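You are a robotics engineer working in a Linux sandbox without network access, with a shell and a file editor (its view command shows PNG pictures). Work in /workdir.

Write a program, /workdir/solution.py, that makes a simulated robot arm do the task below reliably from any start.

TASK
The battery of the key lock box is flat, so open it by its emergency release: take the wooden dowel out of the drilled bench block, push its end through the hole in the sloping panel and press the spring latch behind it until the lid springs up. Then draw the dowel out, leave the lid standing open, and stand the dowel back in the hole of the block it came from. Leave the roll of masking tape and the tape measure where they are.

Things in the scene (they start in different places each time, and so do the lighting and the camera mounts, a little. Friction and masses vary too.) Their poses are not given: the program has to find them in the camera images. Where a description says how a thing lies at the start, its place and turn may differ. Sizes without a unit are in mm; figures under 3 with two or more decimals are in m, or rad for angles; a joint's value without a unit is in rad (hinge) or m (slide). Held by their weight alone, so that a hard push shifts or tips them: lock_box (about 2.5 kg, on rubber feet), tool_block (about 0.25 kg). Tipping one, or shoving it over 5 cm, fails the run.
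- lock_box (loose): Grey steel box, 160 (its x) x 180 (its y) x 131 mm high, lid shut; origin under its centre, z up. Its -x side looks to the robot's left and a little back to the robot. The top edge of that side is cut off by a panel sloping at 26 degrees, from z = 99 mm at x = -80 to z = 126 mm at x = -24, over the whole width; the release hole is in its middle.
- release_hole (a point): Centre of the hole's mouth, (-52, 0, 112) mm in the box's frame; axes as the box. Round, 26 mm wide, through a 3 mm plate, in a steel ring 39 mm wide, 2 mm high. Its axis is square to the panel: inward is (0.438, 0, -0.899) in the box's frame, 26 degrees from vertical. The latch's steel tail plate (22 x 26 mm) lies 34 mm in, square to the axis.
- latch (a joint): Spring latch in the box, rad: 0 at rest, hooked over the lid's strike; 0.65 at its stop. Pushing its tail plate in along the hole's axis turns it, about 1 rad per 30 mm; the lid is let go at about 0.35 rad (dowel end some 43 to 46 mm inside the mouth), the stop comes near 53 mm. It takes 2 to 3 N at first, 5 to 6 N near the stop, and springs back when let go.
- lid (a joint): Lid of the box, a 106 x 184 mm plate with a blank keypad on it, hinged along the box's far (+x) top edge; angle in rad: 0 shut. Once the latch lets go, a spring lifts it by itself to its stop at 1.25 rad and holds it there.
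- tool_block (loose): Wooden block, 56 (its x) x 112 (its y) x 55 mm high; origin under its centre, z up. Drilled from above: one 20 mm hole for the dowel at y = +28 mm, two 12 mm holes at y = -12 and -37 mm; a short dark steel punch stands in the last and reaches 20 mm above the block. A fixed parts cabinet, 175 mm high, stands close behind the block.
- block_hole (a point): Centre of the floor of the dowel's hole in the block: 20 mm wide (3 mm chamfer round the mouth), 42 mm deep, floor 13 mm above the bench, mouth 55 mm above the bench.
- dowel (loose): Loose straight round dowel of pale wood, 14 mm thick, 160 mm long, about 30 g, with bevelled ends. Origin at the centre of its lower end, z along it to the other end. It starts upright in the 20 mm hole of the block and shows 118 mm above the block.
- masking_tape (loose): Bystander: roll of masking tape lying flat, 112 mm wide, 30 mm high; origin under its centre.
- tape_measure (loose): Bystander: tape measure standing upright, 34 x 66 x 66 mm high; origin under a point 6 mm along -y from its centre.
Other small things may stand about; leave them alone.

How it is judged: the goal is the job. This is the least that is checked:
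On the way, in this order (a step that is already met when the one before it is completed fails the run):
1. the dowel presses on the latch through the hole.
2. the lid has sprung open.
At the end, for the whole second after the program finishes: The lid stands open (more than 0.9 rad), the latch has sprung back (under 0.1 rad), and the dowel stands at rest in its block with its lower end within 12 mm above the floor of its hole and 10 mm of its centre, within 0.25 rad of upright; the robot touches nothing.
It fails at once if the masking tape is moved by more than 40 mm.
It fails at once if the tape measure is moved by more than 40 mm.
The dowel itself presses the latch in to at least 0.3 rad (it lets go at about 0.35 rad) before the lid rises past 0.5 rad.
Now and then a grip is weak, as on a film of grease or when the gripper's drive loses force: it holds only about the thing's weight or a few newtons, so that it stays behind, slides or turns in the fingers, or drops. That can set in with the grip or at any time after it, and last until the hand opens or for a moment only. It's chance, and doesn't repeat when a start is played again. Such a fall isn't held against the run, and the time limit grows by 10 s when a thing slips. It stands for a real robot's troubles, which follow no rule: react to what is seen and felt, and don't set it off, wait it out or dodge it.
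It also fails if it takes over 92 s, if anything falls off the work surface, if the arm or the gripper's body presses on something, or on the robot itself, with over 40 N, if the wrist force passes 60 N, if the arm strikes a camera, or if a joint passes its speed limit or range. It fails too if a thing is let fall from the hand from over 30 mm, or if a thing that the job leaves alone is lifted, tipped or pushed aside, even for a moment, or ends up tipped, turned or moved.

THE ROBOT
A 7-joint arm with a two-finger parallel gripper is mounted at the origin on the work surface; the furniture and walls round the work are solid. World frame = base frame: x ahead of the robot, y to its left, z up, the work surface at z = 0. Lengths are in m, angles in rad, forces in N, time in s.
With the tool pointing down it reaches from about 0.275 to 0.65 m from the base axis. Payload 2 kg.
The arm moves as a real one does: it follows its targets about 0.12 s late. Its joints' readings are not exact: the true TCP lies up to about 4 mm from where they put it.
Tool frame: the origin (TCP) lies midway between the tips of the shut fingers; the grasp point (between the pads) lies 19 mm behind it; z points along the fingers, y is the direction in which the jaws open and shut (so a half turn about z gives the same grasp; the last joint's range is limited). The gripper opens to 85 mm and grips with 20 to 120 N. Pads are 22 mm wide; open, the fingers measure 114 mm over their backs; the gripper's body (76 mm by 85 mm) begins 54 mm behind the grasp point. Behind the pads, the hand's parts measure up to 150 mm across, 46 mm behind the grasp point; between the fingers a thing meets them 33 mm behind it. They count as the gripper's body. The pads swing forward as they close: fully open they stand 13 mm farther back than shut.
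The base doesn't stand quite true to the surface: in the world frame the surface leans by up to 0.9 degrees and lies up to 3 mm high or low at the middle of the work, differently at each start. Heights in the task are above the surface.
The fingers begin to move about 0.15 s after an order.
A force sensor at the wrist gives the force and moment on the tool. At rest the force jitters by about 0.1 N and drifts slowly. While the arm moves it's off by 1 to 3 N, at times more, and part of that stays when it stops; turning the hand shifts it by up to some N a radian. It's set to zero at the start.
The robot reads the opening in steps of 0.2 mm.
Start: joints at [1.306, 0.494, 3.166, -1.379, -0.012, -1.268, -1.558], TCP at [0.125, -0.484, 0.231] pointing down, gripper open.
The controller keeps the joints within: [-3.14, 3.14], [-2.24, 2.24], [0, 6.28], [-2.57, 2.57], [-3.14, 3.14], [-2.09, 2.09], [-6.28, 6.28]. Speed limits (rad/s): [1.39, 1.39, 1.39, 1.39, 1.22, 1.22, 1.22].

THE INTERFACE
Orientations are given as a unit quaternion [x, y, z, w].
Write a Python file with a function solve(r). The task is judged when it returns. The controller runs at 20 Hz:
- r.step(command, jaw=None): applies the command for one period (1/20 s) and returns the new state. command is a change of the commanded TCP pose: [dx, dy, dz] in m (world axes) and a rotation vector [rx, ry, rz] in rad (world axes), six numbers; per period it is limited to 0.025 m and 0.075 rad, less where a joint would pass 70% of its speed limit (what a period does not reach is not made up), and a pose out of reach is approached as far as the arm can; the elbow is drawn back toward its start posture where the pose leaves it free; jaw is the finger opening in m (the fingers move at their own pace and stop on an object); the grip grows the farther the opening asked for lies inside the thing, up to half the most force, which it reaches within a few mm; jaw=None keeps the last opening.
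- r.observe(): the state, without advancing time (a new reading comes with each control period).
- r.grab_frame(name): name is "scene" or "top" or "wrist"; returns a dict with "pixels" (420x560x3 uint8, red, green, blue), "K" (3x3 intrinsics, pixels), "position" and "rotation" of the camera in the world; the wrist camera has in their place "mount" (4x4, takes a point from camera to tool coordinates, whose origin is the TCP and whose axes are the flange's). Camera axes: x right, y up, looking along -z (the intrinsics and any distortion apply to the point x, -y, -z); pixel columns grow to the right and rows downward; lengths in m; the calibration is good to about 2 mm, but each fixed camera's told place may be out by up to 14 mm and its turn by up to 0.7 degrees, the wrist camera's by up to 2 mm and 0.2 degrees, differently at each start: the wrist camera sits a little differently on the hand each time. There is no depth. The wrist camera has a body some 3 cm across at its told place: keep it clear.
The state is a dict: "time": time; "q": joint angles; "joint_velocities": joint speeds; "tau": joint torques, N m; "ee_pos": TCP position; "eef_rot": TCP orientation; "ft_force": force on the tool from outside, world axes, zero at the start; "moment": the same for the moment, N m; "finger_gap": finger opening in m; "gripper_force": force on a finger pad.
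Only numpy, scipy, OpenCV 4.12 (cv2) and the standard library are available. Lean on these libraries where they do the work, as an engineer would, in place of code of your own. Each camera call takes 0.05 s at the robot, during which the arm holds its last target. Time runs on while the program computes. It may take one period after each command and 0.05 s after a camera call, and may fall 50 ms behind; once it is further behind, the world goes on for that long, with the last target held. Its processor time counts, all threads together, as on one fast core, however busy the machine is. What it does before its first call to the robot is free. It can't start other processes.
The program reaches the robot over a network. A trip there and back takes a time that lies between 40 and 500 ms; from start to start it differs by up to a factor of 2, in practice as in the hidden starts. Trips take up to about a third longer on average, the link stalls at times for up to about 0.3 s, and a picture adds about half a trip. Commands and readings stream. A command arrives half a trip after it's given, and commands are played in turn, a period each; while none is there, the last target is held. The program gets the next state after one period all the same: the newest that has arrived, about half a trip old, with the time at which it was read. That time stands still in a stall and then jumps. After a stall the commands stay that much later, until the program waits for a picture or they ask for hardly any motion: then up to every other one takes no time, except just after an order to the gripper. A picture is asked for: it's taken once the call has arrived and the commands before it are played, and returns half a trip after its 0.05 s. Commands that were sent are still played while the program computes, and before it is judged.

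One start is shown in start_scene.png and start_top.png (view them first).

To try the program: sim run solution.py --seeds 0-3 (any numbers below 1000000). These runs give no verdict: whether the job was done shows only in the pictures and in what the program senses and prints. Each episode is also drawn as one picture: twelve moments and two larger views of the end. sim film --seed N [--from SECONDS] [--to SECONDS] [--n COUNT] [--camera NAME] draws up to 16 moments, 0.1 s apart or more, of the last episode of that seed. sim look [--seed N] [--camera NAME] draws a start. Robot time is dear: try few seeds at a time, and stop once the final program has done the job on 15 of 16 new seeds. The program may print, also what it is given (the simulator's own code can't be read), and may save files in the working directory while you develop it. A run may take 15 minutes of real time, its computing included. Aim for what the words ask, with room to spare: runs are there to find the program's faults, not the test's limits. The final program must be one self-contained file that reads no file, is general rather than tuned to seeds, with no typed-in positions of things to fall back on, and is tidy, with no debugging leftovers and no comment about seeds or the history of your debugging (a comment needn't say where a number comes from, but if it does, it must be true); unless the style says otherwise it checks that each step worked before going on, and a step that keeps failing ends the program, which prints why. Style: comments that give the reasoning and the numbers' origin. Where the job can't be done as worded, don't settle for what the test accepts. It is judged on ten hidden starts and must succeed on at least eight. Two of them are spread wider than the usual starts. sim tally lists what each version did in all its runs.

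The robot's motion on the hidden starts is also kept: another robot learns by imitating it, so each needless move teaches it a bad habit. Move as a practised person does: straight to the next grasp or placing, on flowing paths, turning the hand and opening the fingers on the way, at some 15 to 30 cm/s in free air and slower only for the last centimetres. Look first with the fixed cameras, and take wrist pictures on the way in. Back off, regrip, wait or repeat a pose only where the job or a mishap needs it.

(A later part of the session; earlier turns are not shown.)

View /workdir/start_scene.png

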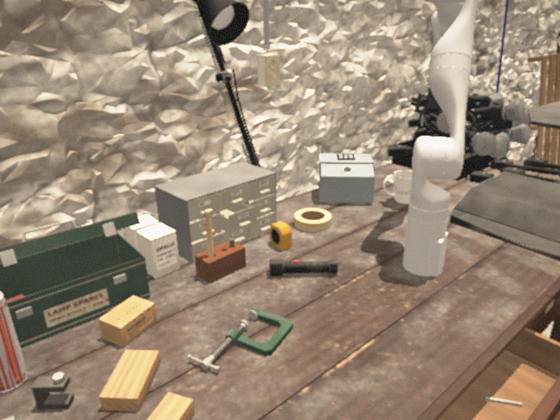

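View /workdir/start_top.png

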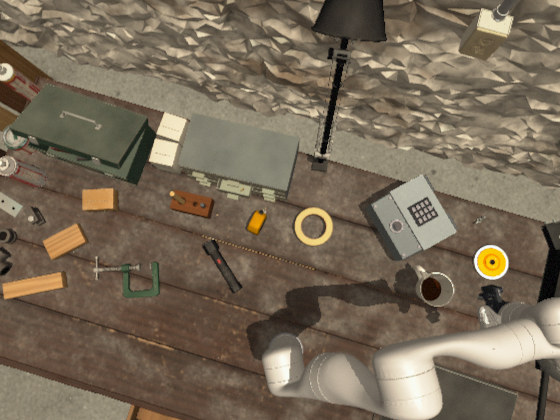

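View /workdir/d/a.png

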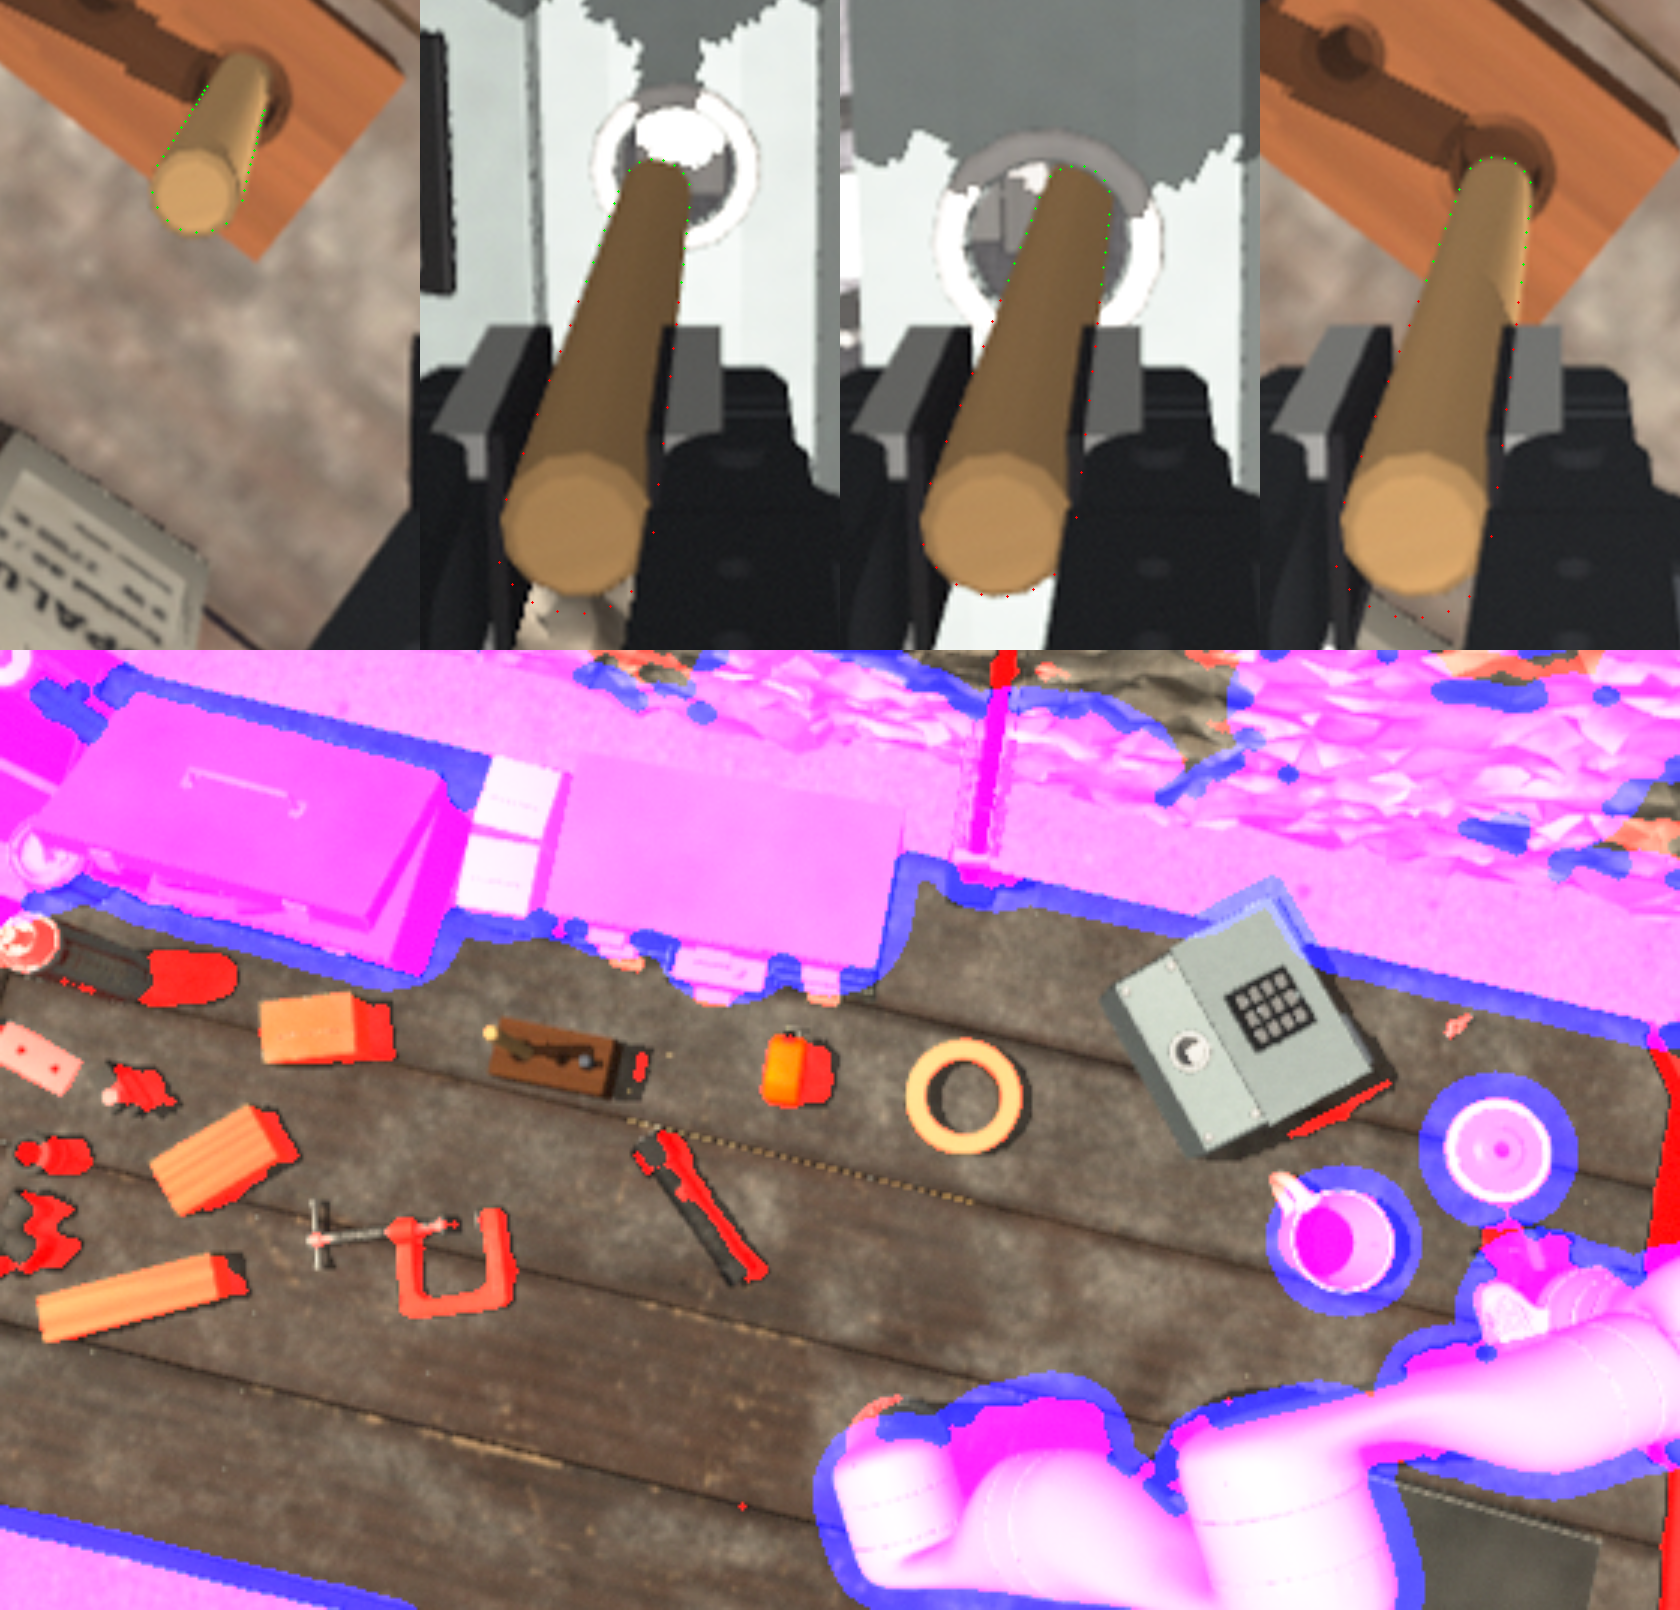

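```bash
cd /workdir; python3 - <<'E'
s=open('solution.py').read()
def rep(a,b):
    global s
    assert s.count(a)==1,(s.count(a),a)
    s=s.replace(a,b)
rep('''        # greyer and the block redder.
        red, yellow = chroma(self.image)
        self.wood = np.exp(-0.5 * (((red - 0.21) / 0.12) ** 2 + ((yellow - 0.45) / 0.14) ** 2))
''','''        # greyer and the block redder. An overexposed channel says too little, not too much.
        red, yellow = chroma(self.image)
        red, yellow = (red - 0.24) / 0.12, (yellow - 0.42) / 0.13
        red[(self.image[..., 0] > 250) & (red < 0)] = 0
        yellow[(self.image[..., 1] > 250) & (yellow < 0) & (yellow > -2)] = 0
        self.wood = np.exp(-0.5 * (red ** 2 + yellow ** 2))
''')
rep('''        if held:
            return seen & (x < 0.028)
''','''        if held:  # only the pad on the camera's side hides some of the dowel's outline
            return seen & (x < 0.028) & ((x < -PAD_HALF_WIDTH) | (y > -0.006))
''')
rep('''OPEN_LID_EDGES = ((LID_EDGES - [HINGE, 0 * HINGE]) @ Rot.from_euler("y", LID_OPEN).as_matrix().T
                  + [HINGE, 0 * HINGE])
''','')
rep('HINGE = np.array([0.080, 0.0, 0.131])\n','')
rep('LID_OPEN = 1.25\n','')
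rep('rectangle(-0.025, HINGE[0], 0.092, HINGE[2])','rectangle(-0.025, 0.080, 0.092, 0.131)')
rep('(np.abs(light) > 0.5)','(light > 0.5) | (light < -0.35)')
rep('''    def contrast(ends):
        total = 0
        for view in views:
            inner, outer = (outline(view, ends, shown(ends), g)[..., 0, :] for g in (-0.002, 0.002))
''','''    def contrast(ends, band):
        total = 0
        for view in views:
            inner, outer = (outline(view, ends, shown(ends), g)[..., 0, :] for g in (-band, band))
''')
rep('''    for spread in (0.004, 0.002, 0.001, 0):
        merit = contrast(guesses) - ''','''    for band, spread in ((0.003, 0.004), (0.002, 0.002), (0.0015, 0.001), (0.001, 0)):
        merit = contrast(guesses, band) - ''')
rep('misfit, (3, 2), lambda','misfit, (4, 3, 2), lambda')
rep('contrast(ends[None])[0]','contrast(ends[None], 0.0015)[0]')
a=s.index('    def prior_within');b=s.index('# ==== The arm')
s=s[:a]+'''    def grip_of(ends):
        """How far the ends lie off the pinch and have slid out from it."""
        to_pinch, along = pinch - ends[..., 0, :], axis_of(ends)
        return np.cross(to_pinch, along)[..., 1], reach - np.sum(to_pinch * along, axis=-1)

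    def prior(ends):
        ends = view.to_tool(ends)
        off, slid = grip_of(ends)
        return np.stack([(ends[..., 0, 1] - expected[0, 1]) / 0.002, axis_of(ends)[..., 1] / 0.01,
                         3 * np.arctan(off / 0.002), slid / 0.02], axis=-1)

    def among(axes, step):
        guesses = [through(pinch, axes, DOWEL_LEN - reach + slid) for slid in np.arange(-0.016, 0.036, step)]
        return find_dowel([view], view.from_tool(np.concatenate(guesses)), prior, held=True)

    contrast, ends = among(axis[None], 0.002)
    if contrast < 0.6:
        angles = np.radians(np.arange(-90, 91, 1.5))
        turned = among(np.c_[np.sin(angles), 0 * angles, np.cos(angles)], 0.004)
        contrast, ends = max((contrast, ends), turned, key=lambda found: found[0])
    ends = view.to_tool(ends)
    # The camera looks nearly along a dowel that is held straight, and tells its length to
    # only 2 or 3 mm. A smaller slide is taken back, along the tip's line of sight.
    slid, sight = grip_of(ends)[1], unit(ends[1] - view.hand[2])
    if abs(slid) < 0.003 and sight @ axis > 0.9:
        ends = ends - slid * sight
    return contrast, ends


'''+s[b:]
open('solution.py','w').write(s)
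E
sed -i 's/;T(edge_score,V\[i\],OPEN_LID_EDGES,r)//; s/h=np.array(\[\[0,0,-.038\]/h=np.array([[-.002,0,-.038]/' t5.py; python3 t5.py | head -19
cat solution.py rec.py > dev.py; sim run dev.py --seeds 3-6
```

View /workdir/d/a.png

```text
survey 0.144 (array([ 0.3946, -0.3226, -0.    , -1.12  ]), array([ 0.3959,  0.3279,  0.    , -0.2254]))
refine 0.049 [ 0.3857  0.3225  0.0013 -0.2262]
dowel_in_block 0.086 (0.800513185773577, array([[0.3902, 0.3479, 0.1743],
       [0.392 , 0.3505, 0.0143]]))
[0.3919 0.3498 0.0143]
dowel_in_hand 0.092 (0.9495208740234375, array([[-0.0021, -0.0014, -0.038 ],
       [ 0.0006, -0.0013,  0.122 ]]))
dowel_in_hand 0.059 (0.9171263558523995, array([[-0.0023, -0.0015, -0.038 ],
       [ 0.002 , -0.0014,  0.122 ]]))
dowel_in_hand 0.059 (0.8404513767787388, array([[-0.0023, -0.0014, -0.038 ],
       [ 0.0002, -0.0015,  0.122 ]]))
dowel_in_hand 0.063 (0.9496422903878349, array([[-0.002 , -0.0014, -0.037 ],
       [ 0.0008, -0.0012,  0.1229]]))
dowel_in_hand 0.055 (0.9491571698869977, array([[ 0.0017, -0.0002, -0.0299],
       [ 0.0019, -0.001 ,  0.1301]]))
dowel_in_hand 0.081 (0.9491687229701451, array([[-0.0017, -0.0013, -0.0367],
       [ 0.0008, -0.0012,  0.1233]]))
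refine 0.072 [ 0.3862 -0.3257 -0.0066 -1.1161]
edge_score 0.042 0.5526649
seed 3: ran (22.98 s, 0.36 s of it while the program computed)
  peaks (forces smoothed over 0.04 s; joint_speed as a share of its limit): {'wrist_N': 4.71, 'joint_speed': 0.59}
  printed:
    Done: the lid stands open and the dowel is back in its block.
    saved run 3
seed 4: ran (22.5 s, 0.47 s of it while the program computed)
  peaks (forces smoothed over 0.04 s; joint_speed as a share of its limit): {'wrist_N': 4.71, 'joint_speed': 0.56}
  printed:
    Done: the lid stands open and the dowel is back in its block.
    saved run 2
seed 5: ran (27.5 s, 0.47 s of it while the program computed)
  peaks (forces smoothed over 0.04 s; joint_speed as a share of its limit): {'wrist_N': 3.79, 'joint_speed': 0.57}
  printed:
    The grip is weak: the dowel's tip has moved by 7 mm in the hand.
    The grip is weak: the dowel's tip has moved by 9 mm in the hand.
    The grip is weak: the dowel's tip has moved by 18 mm in the hand.
    Done: the lid stands open and the dowel is back in its block.
    saved run 5
seed 6: ran (24.91 s, 0.33 s of it while the program computed)
  peaks (forces smoothed over 0.04 s; joint_speed as a share of its limit): {'wrist_N': 4.85, 'joint_speed': 0.58}
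  printed:
    The grip is weak: the dowel's tip has moved by 11 mm in the hand.
    Done: the lid stands open and the dowel is back in its block.
    saved run 4
seed 3 drawn, picture: /workdir/pics/film_8_3.png
seed 4 drawn, picture: /workdir/pics/film_8_4.png
seed 5 drawn, picture: /workdir/pics/film_8_5.png
seed 6 drawn, picture: /workdir/pics/film_8_6.png
4 run
```

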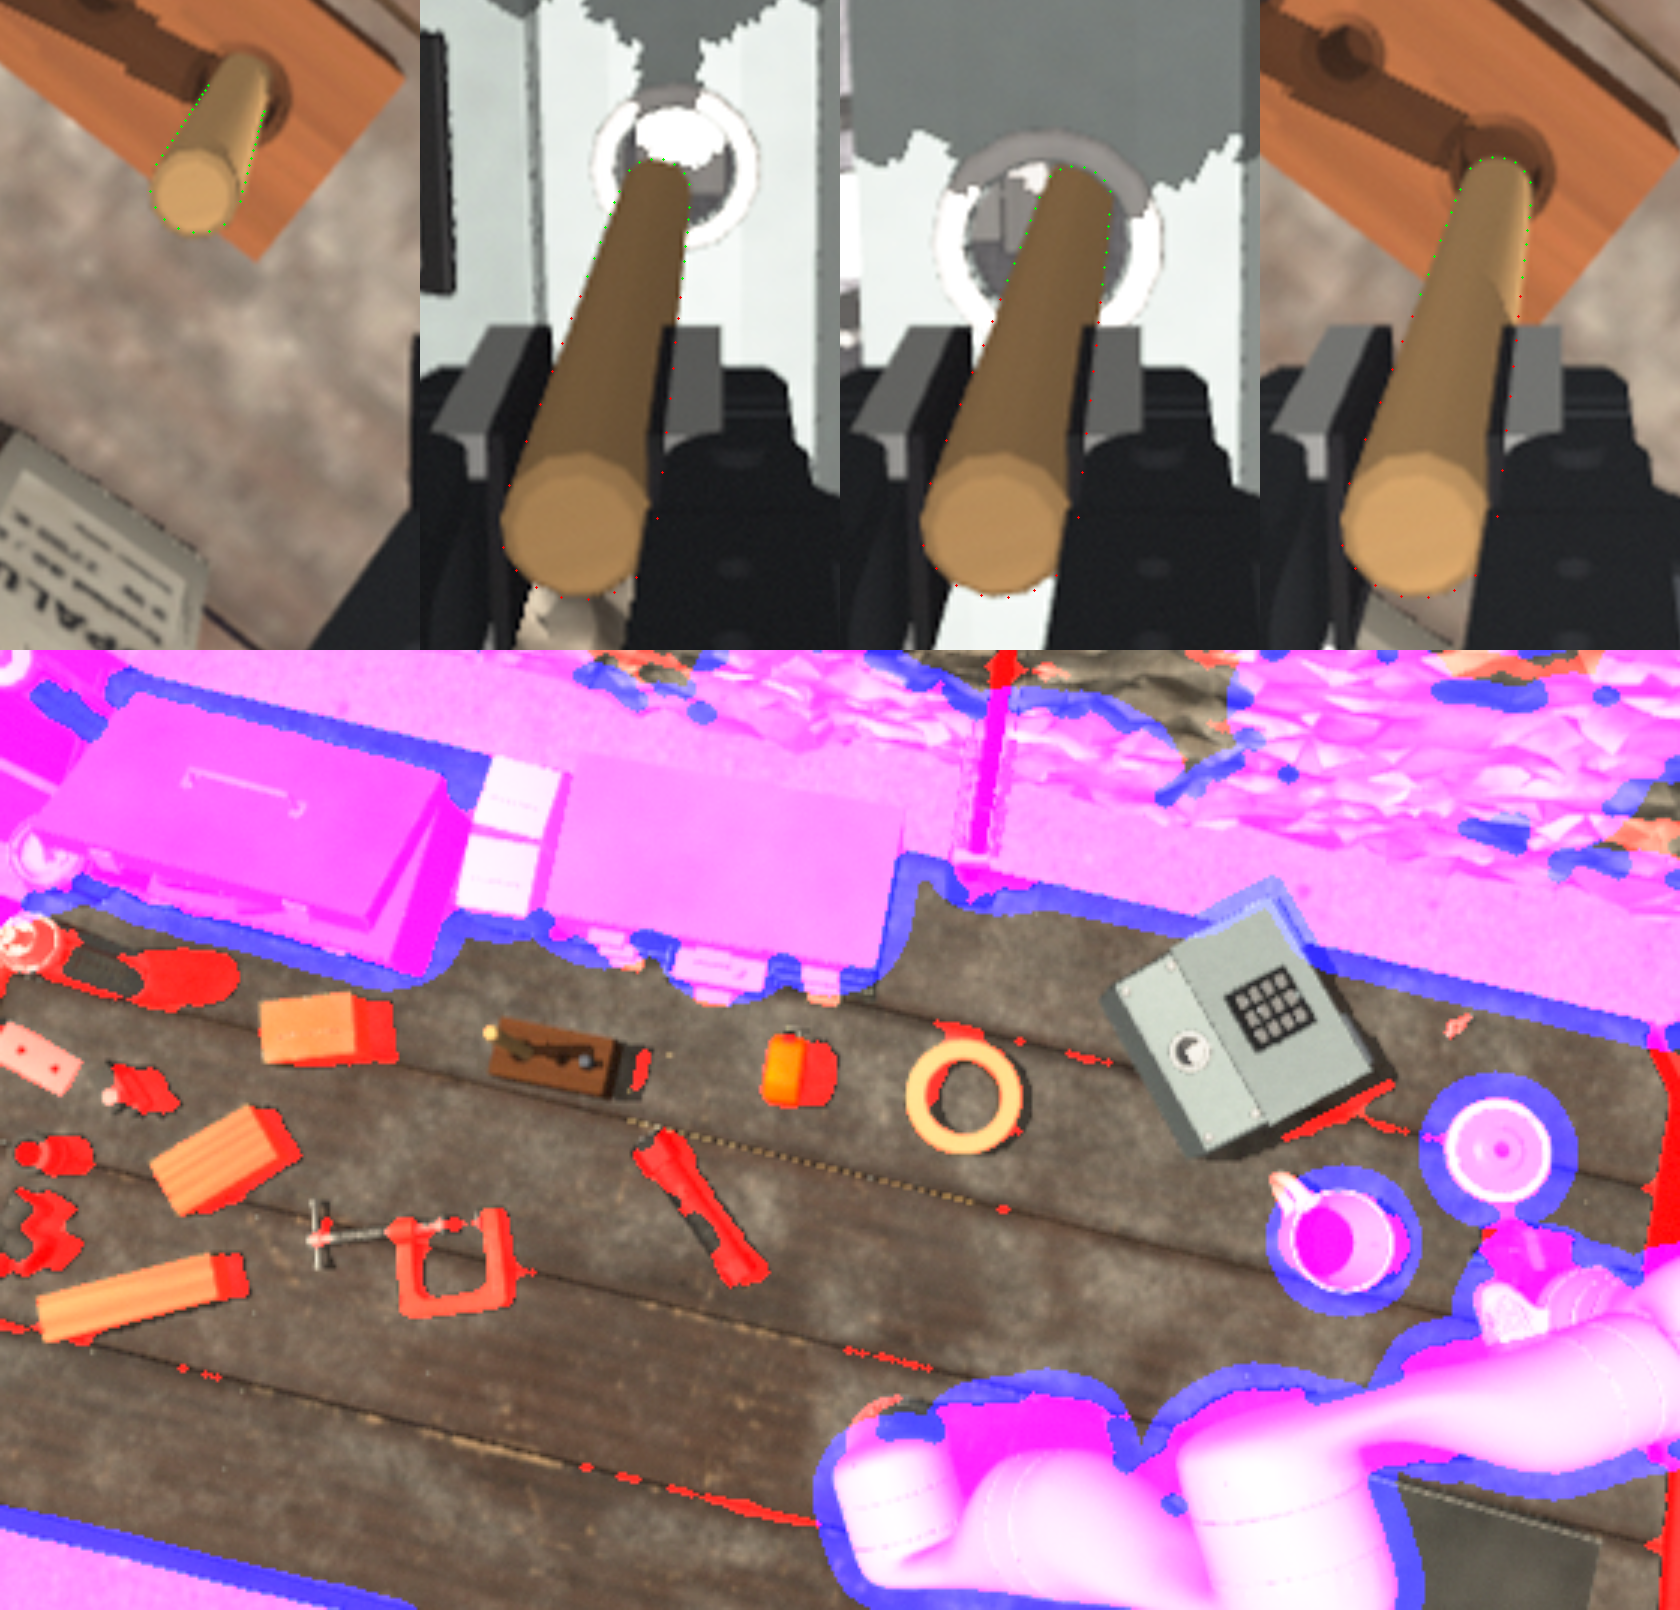

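```bash
cd /workdir; cat > crop.py <<'E'
import cv2,numpy as np,pickle,sys
rows=[]
for r in sys.argv[1:]:
    d=pickle.load(open('d/run%s.pkl'%r,'rb'))
    ims=[cv2.resize(f['f']['pixels'][150:340,200:310,::-1],None,fx=2.5,fy=2.5,interpolation=cv2.INTER_CUBIC) for f in d['frames'] if f['name']=='wrist'][:7]
    rows.append(np.hstack(ims+[ims[0]*0]*(7-len(ims))))
    print(r,[(f['i'],round(f['after']['finger_gap']*1e3,1),round(f['after']['gripper_force'],1)) for f in d['frames']])
cv2.imwrite('d/a.png',np.vstack(rows))
E
python3 crop.py 5 4 3
```

View /workdir/d/a.png

View /workdir/pics/film_8_5.png

```text
5 [(0, 85.4, 0.0), (81, 60.0, 0.0), (178, 12.9, 36.4), (226, 12.9, 36.6), (242, 12.9, 36.6), (261, 12.5, 58.6), (368, 13.5, 7.7), (428, 44.9, 0.0), (428, 44.9, 0.0)]
4 [(0, 85.4, 0.0), (82, 60.0, 0.0), (183, 12.9, 35.6), (230, 12.9, 36.1), (338, 12.9, 34.6), (399, 44.9, 0.0), (399, 44.9, 0.0)]
3 [(0, 85.4, 0.0), (78, 60.0, 0.0), (179, 12.9, 34.9), (226, 12.9, 35.5), (296, 12.9, 34.9), (358, 44.9, 0.0), (358, 44.9, 0.0)]
```

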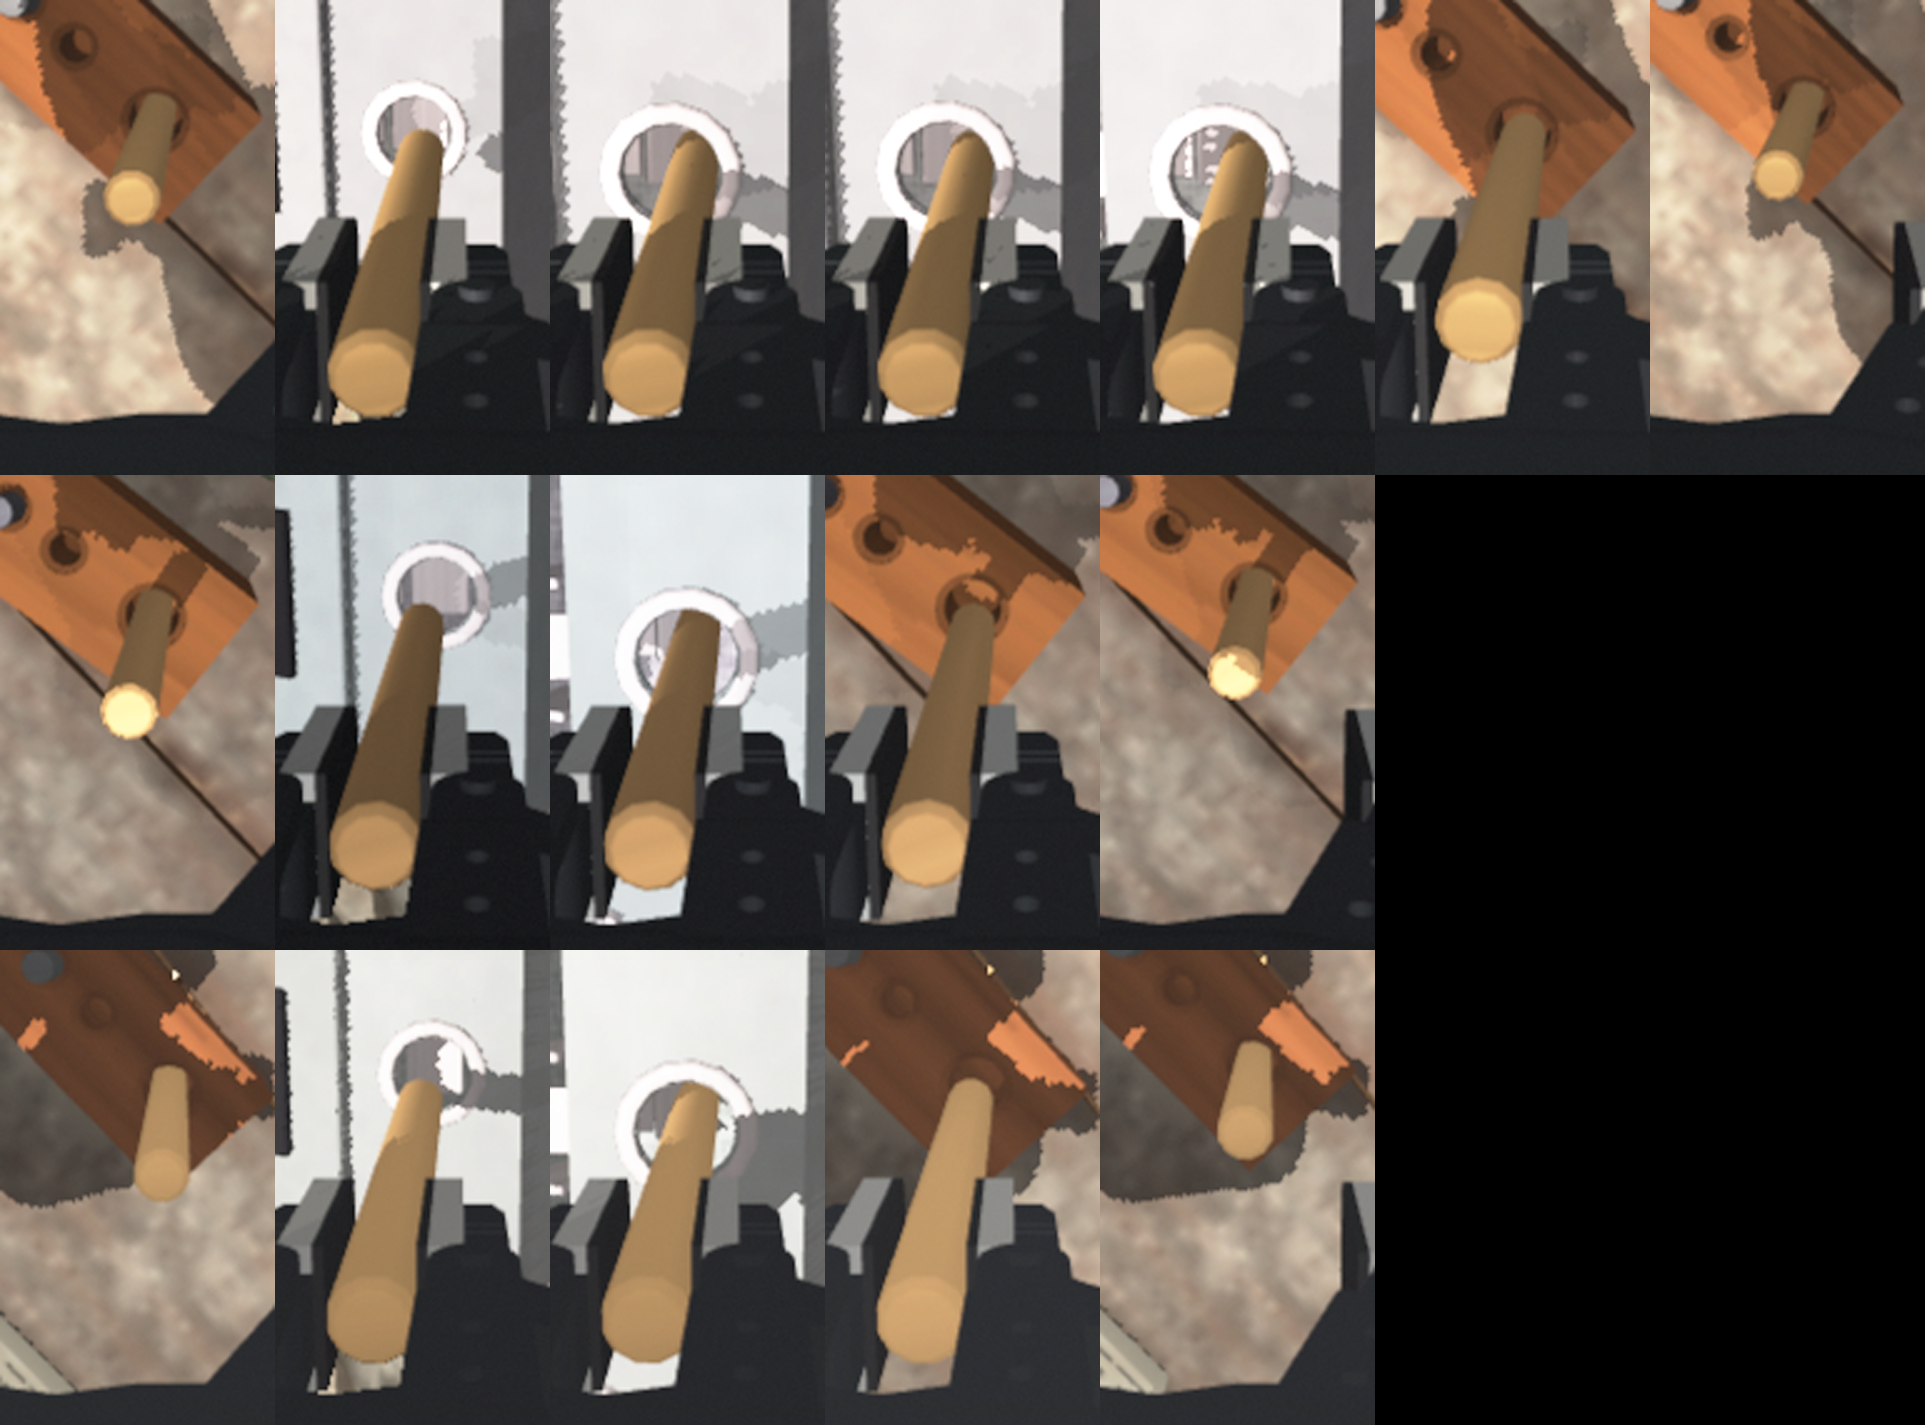

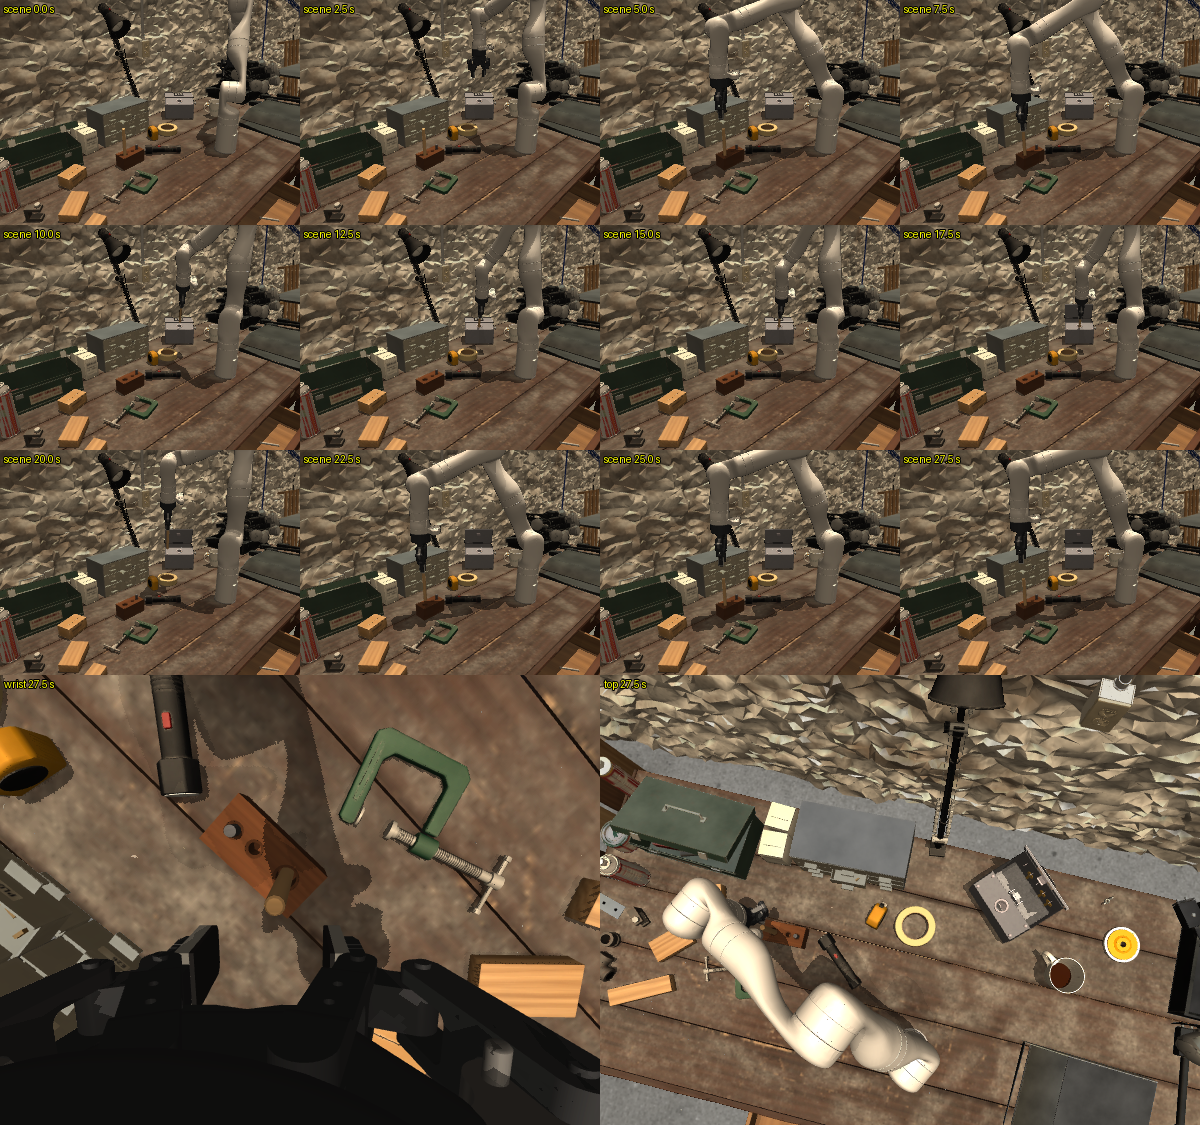

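```bash
cd /workdir; cat > t6.py <<'E'
from solution import *
from draw import *
import pickle,time,sys
np.set_printoptions(precision=1,suppress=True)
rows=[]
for run in sys.argv[1:]:
    D=pickle.load(open('d/run%s.pkl'%run,'rb'));F=D['frames'];V=[View(f['f'],f['after']) for f in F]
    box,block=survey(V[0]);block=refine(V[1],'',BLOCK_EDGES,block);c,e=dowel_in_block(V[1],block)
    print('run',run,c,(e-place(block,BLOCK_FLOOR)).ravel()*1e3,'mount',V[1].hand[2]*1e3)
    ims=[draw(V[1],outline(V[1],e,.118),3)]
    h=np.array([[0,0,-.038],[0,0,.122]])
    for v in V[2:]:
        if v.hand is None or v.hand[3]>.02: continue
        c,h2=dowel_in_hand(v,h);print('  %.2f'%c,h2.ravel()*1e3);h=h2
        ims.append(draw(v,outline(v,v.from_tool(h)),3))
    rows.append(np.hstack([i[480:1020,630:900] for i in (ims+[ims[0]*0]*6)[:6]]))
cv2.imwrite('d/a.png',np.vstack(rows))
E
python3 t6.py 5 4 3 2; python3 plog.py 5 205 330 3
```

View /workdir/d/a.png

```text
run 5 0.6659981318882533 [ -1.1  -2.  160.    0.2   0.4  -0. ] mount [ -56.4  -14.  -154.4]
  0.88 [  0.3  -1.6 -42.7  -0.7  -1.2 117.3]
  0.80 [  0.1  -1.7 -38.2   0.3  -1.2 121.8]
  0.83 [  0.2  -1.6 -45.4  -0.3  -1.5 114.6]
  0.87 [  0.3  -1.8 -54.4  -0.2  -1.2 105.6]
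  0.70 [ -0.1  -0.4 -19.6  -2.4  -1.1 140.3]
run 4 0.5931550707135882 [  0.3  -0.7 160.    0.    0.2  -0. ] mount [ -56.4  -14.  -154.4]
  0.89 [ -0.1  -1.7 -38.   -0.1  -1.3 122. ]
  0.86 [  0.   -1.7 -49.1  -0.3  -1.8 110.9]
  0.69 [  0.   -1.8 -34.8   0.6  -1.5 125.2]
run 3 0.6304119655064174 [ -2.7  -1.3 160.    0.6  -0.1  -0. ] mount [ -56.4  -14.  -154.4]
  0.90 [ -0.3  -1.2 -38.    0.1  -0.8 122. ]
  0.88 [ -0.6  -1.3 -37.9   0.7  -1.2 122.1]
  0.67 [ -0.7  -1.2 -37.9  -0.1  -0.7 122.1]
run 2 0.7390245165143694 [ -0.8  -0.  160.    0.3  -0.   -0. ] mount [ -56.4  -14.  -154.4]
  0.63 [  0.1  -1.3 -38.   -0.   -0.7 122. ]
  0.58 [ -0.1  -1.3 -38.    0.9  -1.1 122. ]
  0.72 [  0.3  -1.3 -38.   -0.5  -0.7 122. ]
207 11.87 [ 344.7 -204.4  196.8] err [  0.02  -0.09 -13.45] F [-0.56  0.57  0.32] M [ 0.43 -0.09 -0.05] None 12.9 36.4
210 12.03 [ 346.2 -207.2  190.3] err [-0.07 -0.16 -9.5 ] F [-0.35  0.34  0.04] M [ 0.43 -0.09 -0.05] None 12.9 36.4
213 12.18 [ 347.2 -208.7  186.7] err [-0.02 -0.1  -8.78] F [-0.3   0.57  0.11] M [ 0.43 -0.08 -0.05] None 12.9 36.4
216 12.33 [ 347.9 -209.9  183.7] err [-0.02 -0.11 -8.41] F [-0.66 -0.3  -1.85] M [ 0.49 -0.11 -0.05] None 12.9 36.6
219 12.48 [ 348.6 -211.   180.8] err [ 0.07 -0.2  -6.71] F [-0.27 -0.77 -2.14] M [ 0.66 -0.14 -0.04] None 12.9 36.6
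222 12.63 [ 349.4 -212.1  178. ] err [ 0.09 -0.23 -3.68] F [-0.59 -0.42 -2.5 ] M [ 0.65 -0.17 -0.05] None 12.9 36.6
225 12.78 [ 349.9 -213.1  175.9] err [ 0.1  -0.13 -1.38] F [-0.62 -0.21 -3.03] M [ 0.59 -0.18 -0.05] None 12.9 36.6
228 13.46 [ 350.3 -213.6  175. ] err [ 0.13 -0.    0.03] F [-0.62 -0.29 -3.11] M [ 0.58 -0.19 -0.05] None 12.9 36.6
231 13.61 [ 350.3 -213.6  175.1] err [ 0.15 -0.02  1.88] F [-0.61 -0.39 -3.  ] M [ 0.57 -0.2  -0.05] None 12.9 36.6
234 13.75 [ 350.2 -213.5  175.1] err [ 0.17 -0.1   3.71] F [-0.57 -0.34 -2.74] M [ 0.58 -0.19 -0.05] None 12.9 36.6
237 13.91 [ 350.  -213.2  175.8] err [ 0.19 -0.16  3.26] F [-0.32 -0.47 -2.36] M [ 0.62 -0.1  -0.05] None 12.9 36.6
240 14.06 [ 349.7 -212.3  177.5] err [ 0.33 -0.21  1.31] F [-0.18 -0.78 -1.96] M [ 0.69 -0.   -0.06] None 12.9 36.6
243 14.73 [ 349.5 -211.7  179. ] err [ 0.52 -0.17 -0.31] F [ 0.09 -0.8  -1.91] M [ 0.67  0.06 -0.05] None 12.9 36.6
246 14.88 [ 349.5 -211.7  179. ] err [ 0.49 -0.16 -1.08] F [ 0.   -0.69 -1.94] M [ 0.67  0.05 -0.05] None 12.9 36.6
249 15.03 [ 349.5 -211.7  179. ] err [ 0.49 -0.18 -3.6 ] F [ 0.03 -0.89 -2.04] M [ 0.68  0.05 -0.05] None 12.9 36.6
252 15.18 [ 349.6 -211.7  178.8] err [ 0.49 -0.17 -6.14] F [-0.07 -0.97 -2.61] M [ 0.72  0.03 -0.05] None 12.5 58.3
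255 15.26 [ 349.7 -211.9  178.4] err [ 0.48 -0.18 -6.74] F [-0.37 -1.08 -2.65] M [ 0.73  0.02 -0.05] None 12.5 58.3
258 15.48 [ 350.3 -213.3  175.2] err [ 0.33 -0.18 -3.28] F [-0.45 -0.98 -2.78] M [ 0.65 -0.1  -0.05] None 12.5 58.3
261 16.26 [ 351.  -214.4  172.7] err [ 0.35 -0.12 -0.41] F [-0.39 -0.81 -3.51] M [ 0.71 -0.11 -0.05] 0.01 12.5 58.6
264 16.41 [ 351.  -214.4  172.7] err [ 0.32 -0.11  0.4 ] F [-0.54 -0.82 -3.63] M [ 0.7  -0.12 -0.05] None 12.5 58.6
267 16.56 [ 351.  -214.4  172.7] err [ 0.34 -0.11  2.91] F [-0.37 -0.73 -3.47] M [ 0.69 -0.12 -0.05] None 12.5 58.6
270 16.71 [ 350.9 -214.3  172.8] err [ 0.31 -0.17  3.95] F [-0.22 -0.94 -3.45] M [ 0.74 -0.11 -0.05] None 12.5 58.6
273 16.86 [ 350.4 -213.6  174.1] err [ 0.27 -0.35  2.45] F [-0.5  -1.07 -3.13] M [ 0.85 -0.08 -0.05] 0.02 12.5 58.6
276 17.01 [ 349.9 -212.8  175.8] err [ 0.24 -0.47  0.54] F [-0.06 -1.05 -3.31] M [ 0.87 -0.08 -0.05] 0.02 12.5 58.5
279 17.15 [ 349.7 -212.5  176.4] err [ 0.22 -0.46 -0.12] F [-0.33 -0.97 -2.68] M [ 0.87 -0.1  -0.05] None 12.5 58.5
282 17.3 [ 349.9 -212.9  176.6] err [0.08 0.14 2.03] F [-0.32  0.31  0.04] M [ 0.42 -0.09 -0.05] None 20.0 0.0
285 17.46 [ 349.8 -213.   176.5] err [-0.24  0.92  8.81] F [-0.46  0.03  0.12] M [ 0.42 -0.09 -0.05] None 20.0 0.0
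288 17.61 [ 349.6 -212.8  177. ] err [-0.47  1.47 14.48] F [-0.52  0.01  0.4 ] M [ 0.42 -0.08 -0.04] None 20.0 0.0
291 17.76 [ 348.6 -211.   180.1] err [-0.47  1.18 12.46] F [-0.2  -0.26  1.11] M [ 0.41 -0.08 -0.05] None 20.0 0.0
294 17.91 [ 347.  -207.8  185.9] err [-0.22  0.54  5.72] F [-0.4   0.41  0.33] M [ 0.4  -0.08 -0.05] 0.0122 20.0 0.0
297 18.06 [ 346.1 -205.7  189.9] err [0.01 0.2  1.13] F [-0.16  0.14 -0.14] M [ 0.4  -0.08 -0.05] 0.0122 20.0 0.0
300 18.21 [ 345.8 -205.2  190.8] err [0.07 0.08 0.02] F [-0.46  0.15  0.28] M [ 0.41 -0.09 -0.05] 0.0122 20.0 0.0
303 18.36 [ 345.9 -205.2  191. ] err [0.11 0.25 0.03] F [-0.5   0.37 -0.01] M [ 0.3  -0.11 -0.05] None 12.9 32.0
306 18.5 [ 345.9 -205.3  191. ] err [0.06 0.25 5.34] F [-0.44  0.49 -0.2 ] M [ 0.29 -0.11 -0.05] None 12.9 32.0
309 18.66 [ 345.8 -205.3  191. ] err [-0.01  0.25 22.53] F [-0.5   0.55  0.05] M [ 0.28 -0.11 -0.06] None 12.9 32.0
312 18.81 [ 345.4 -204.8  192.2] err [-0.19  0.22 43.55] F [-0.09  0.79  1.05] M [ 0.2  -0.1  -0.06] None 12.9 32.0
315 18.96 [ 343.2 -201.3  200.6] err [-1.44  1.44 57.69] F [0.27 0.17 1.23] M [ 0.19 -0.06 -0.06] None 12.9 32.0
318 19.11 [ 339.1 -194.1  217.8] err [-9.27 10.45 64.67] F [-0.02  0.37  1.33] M [ 0.22 -0.07 -0.05] None 12.9 31.9
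321 19.26 [ 334.1 -185.1  237.9] err [-26.66  30.22  67.45] F [0.04 1.01 0.69] M [ 0.42 -0.1  -0.05] None 13.5 7.8
324 19.41 [ 329.8 -171.7  258.4] err [-45.61  52.97  64.02] F [-1.18  0.68 -0.15] M [ 0.38 -0.12 -0.04] None 13.5 7.7
327 19.56 [ 328.2 -146.2  276.2] err [-56.96  69.08  55.03] F [-0.82  0.25  0.33] M [ 0.37 -0.13 -0.05] None 13.5 7.7
```

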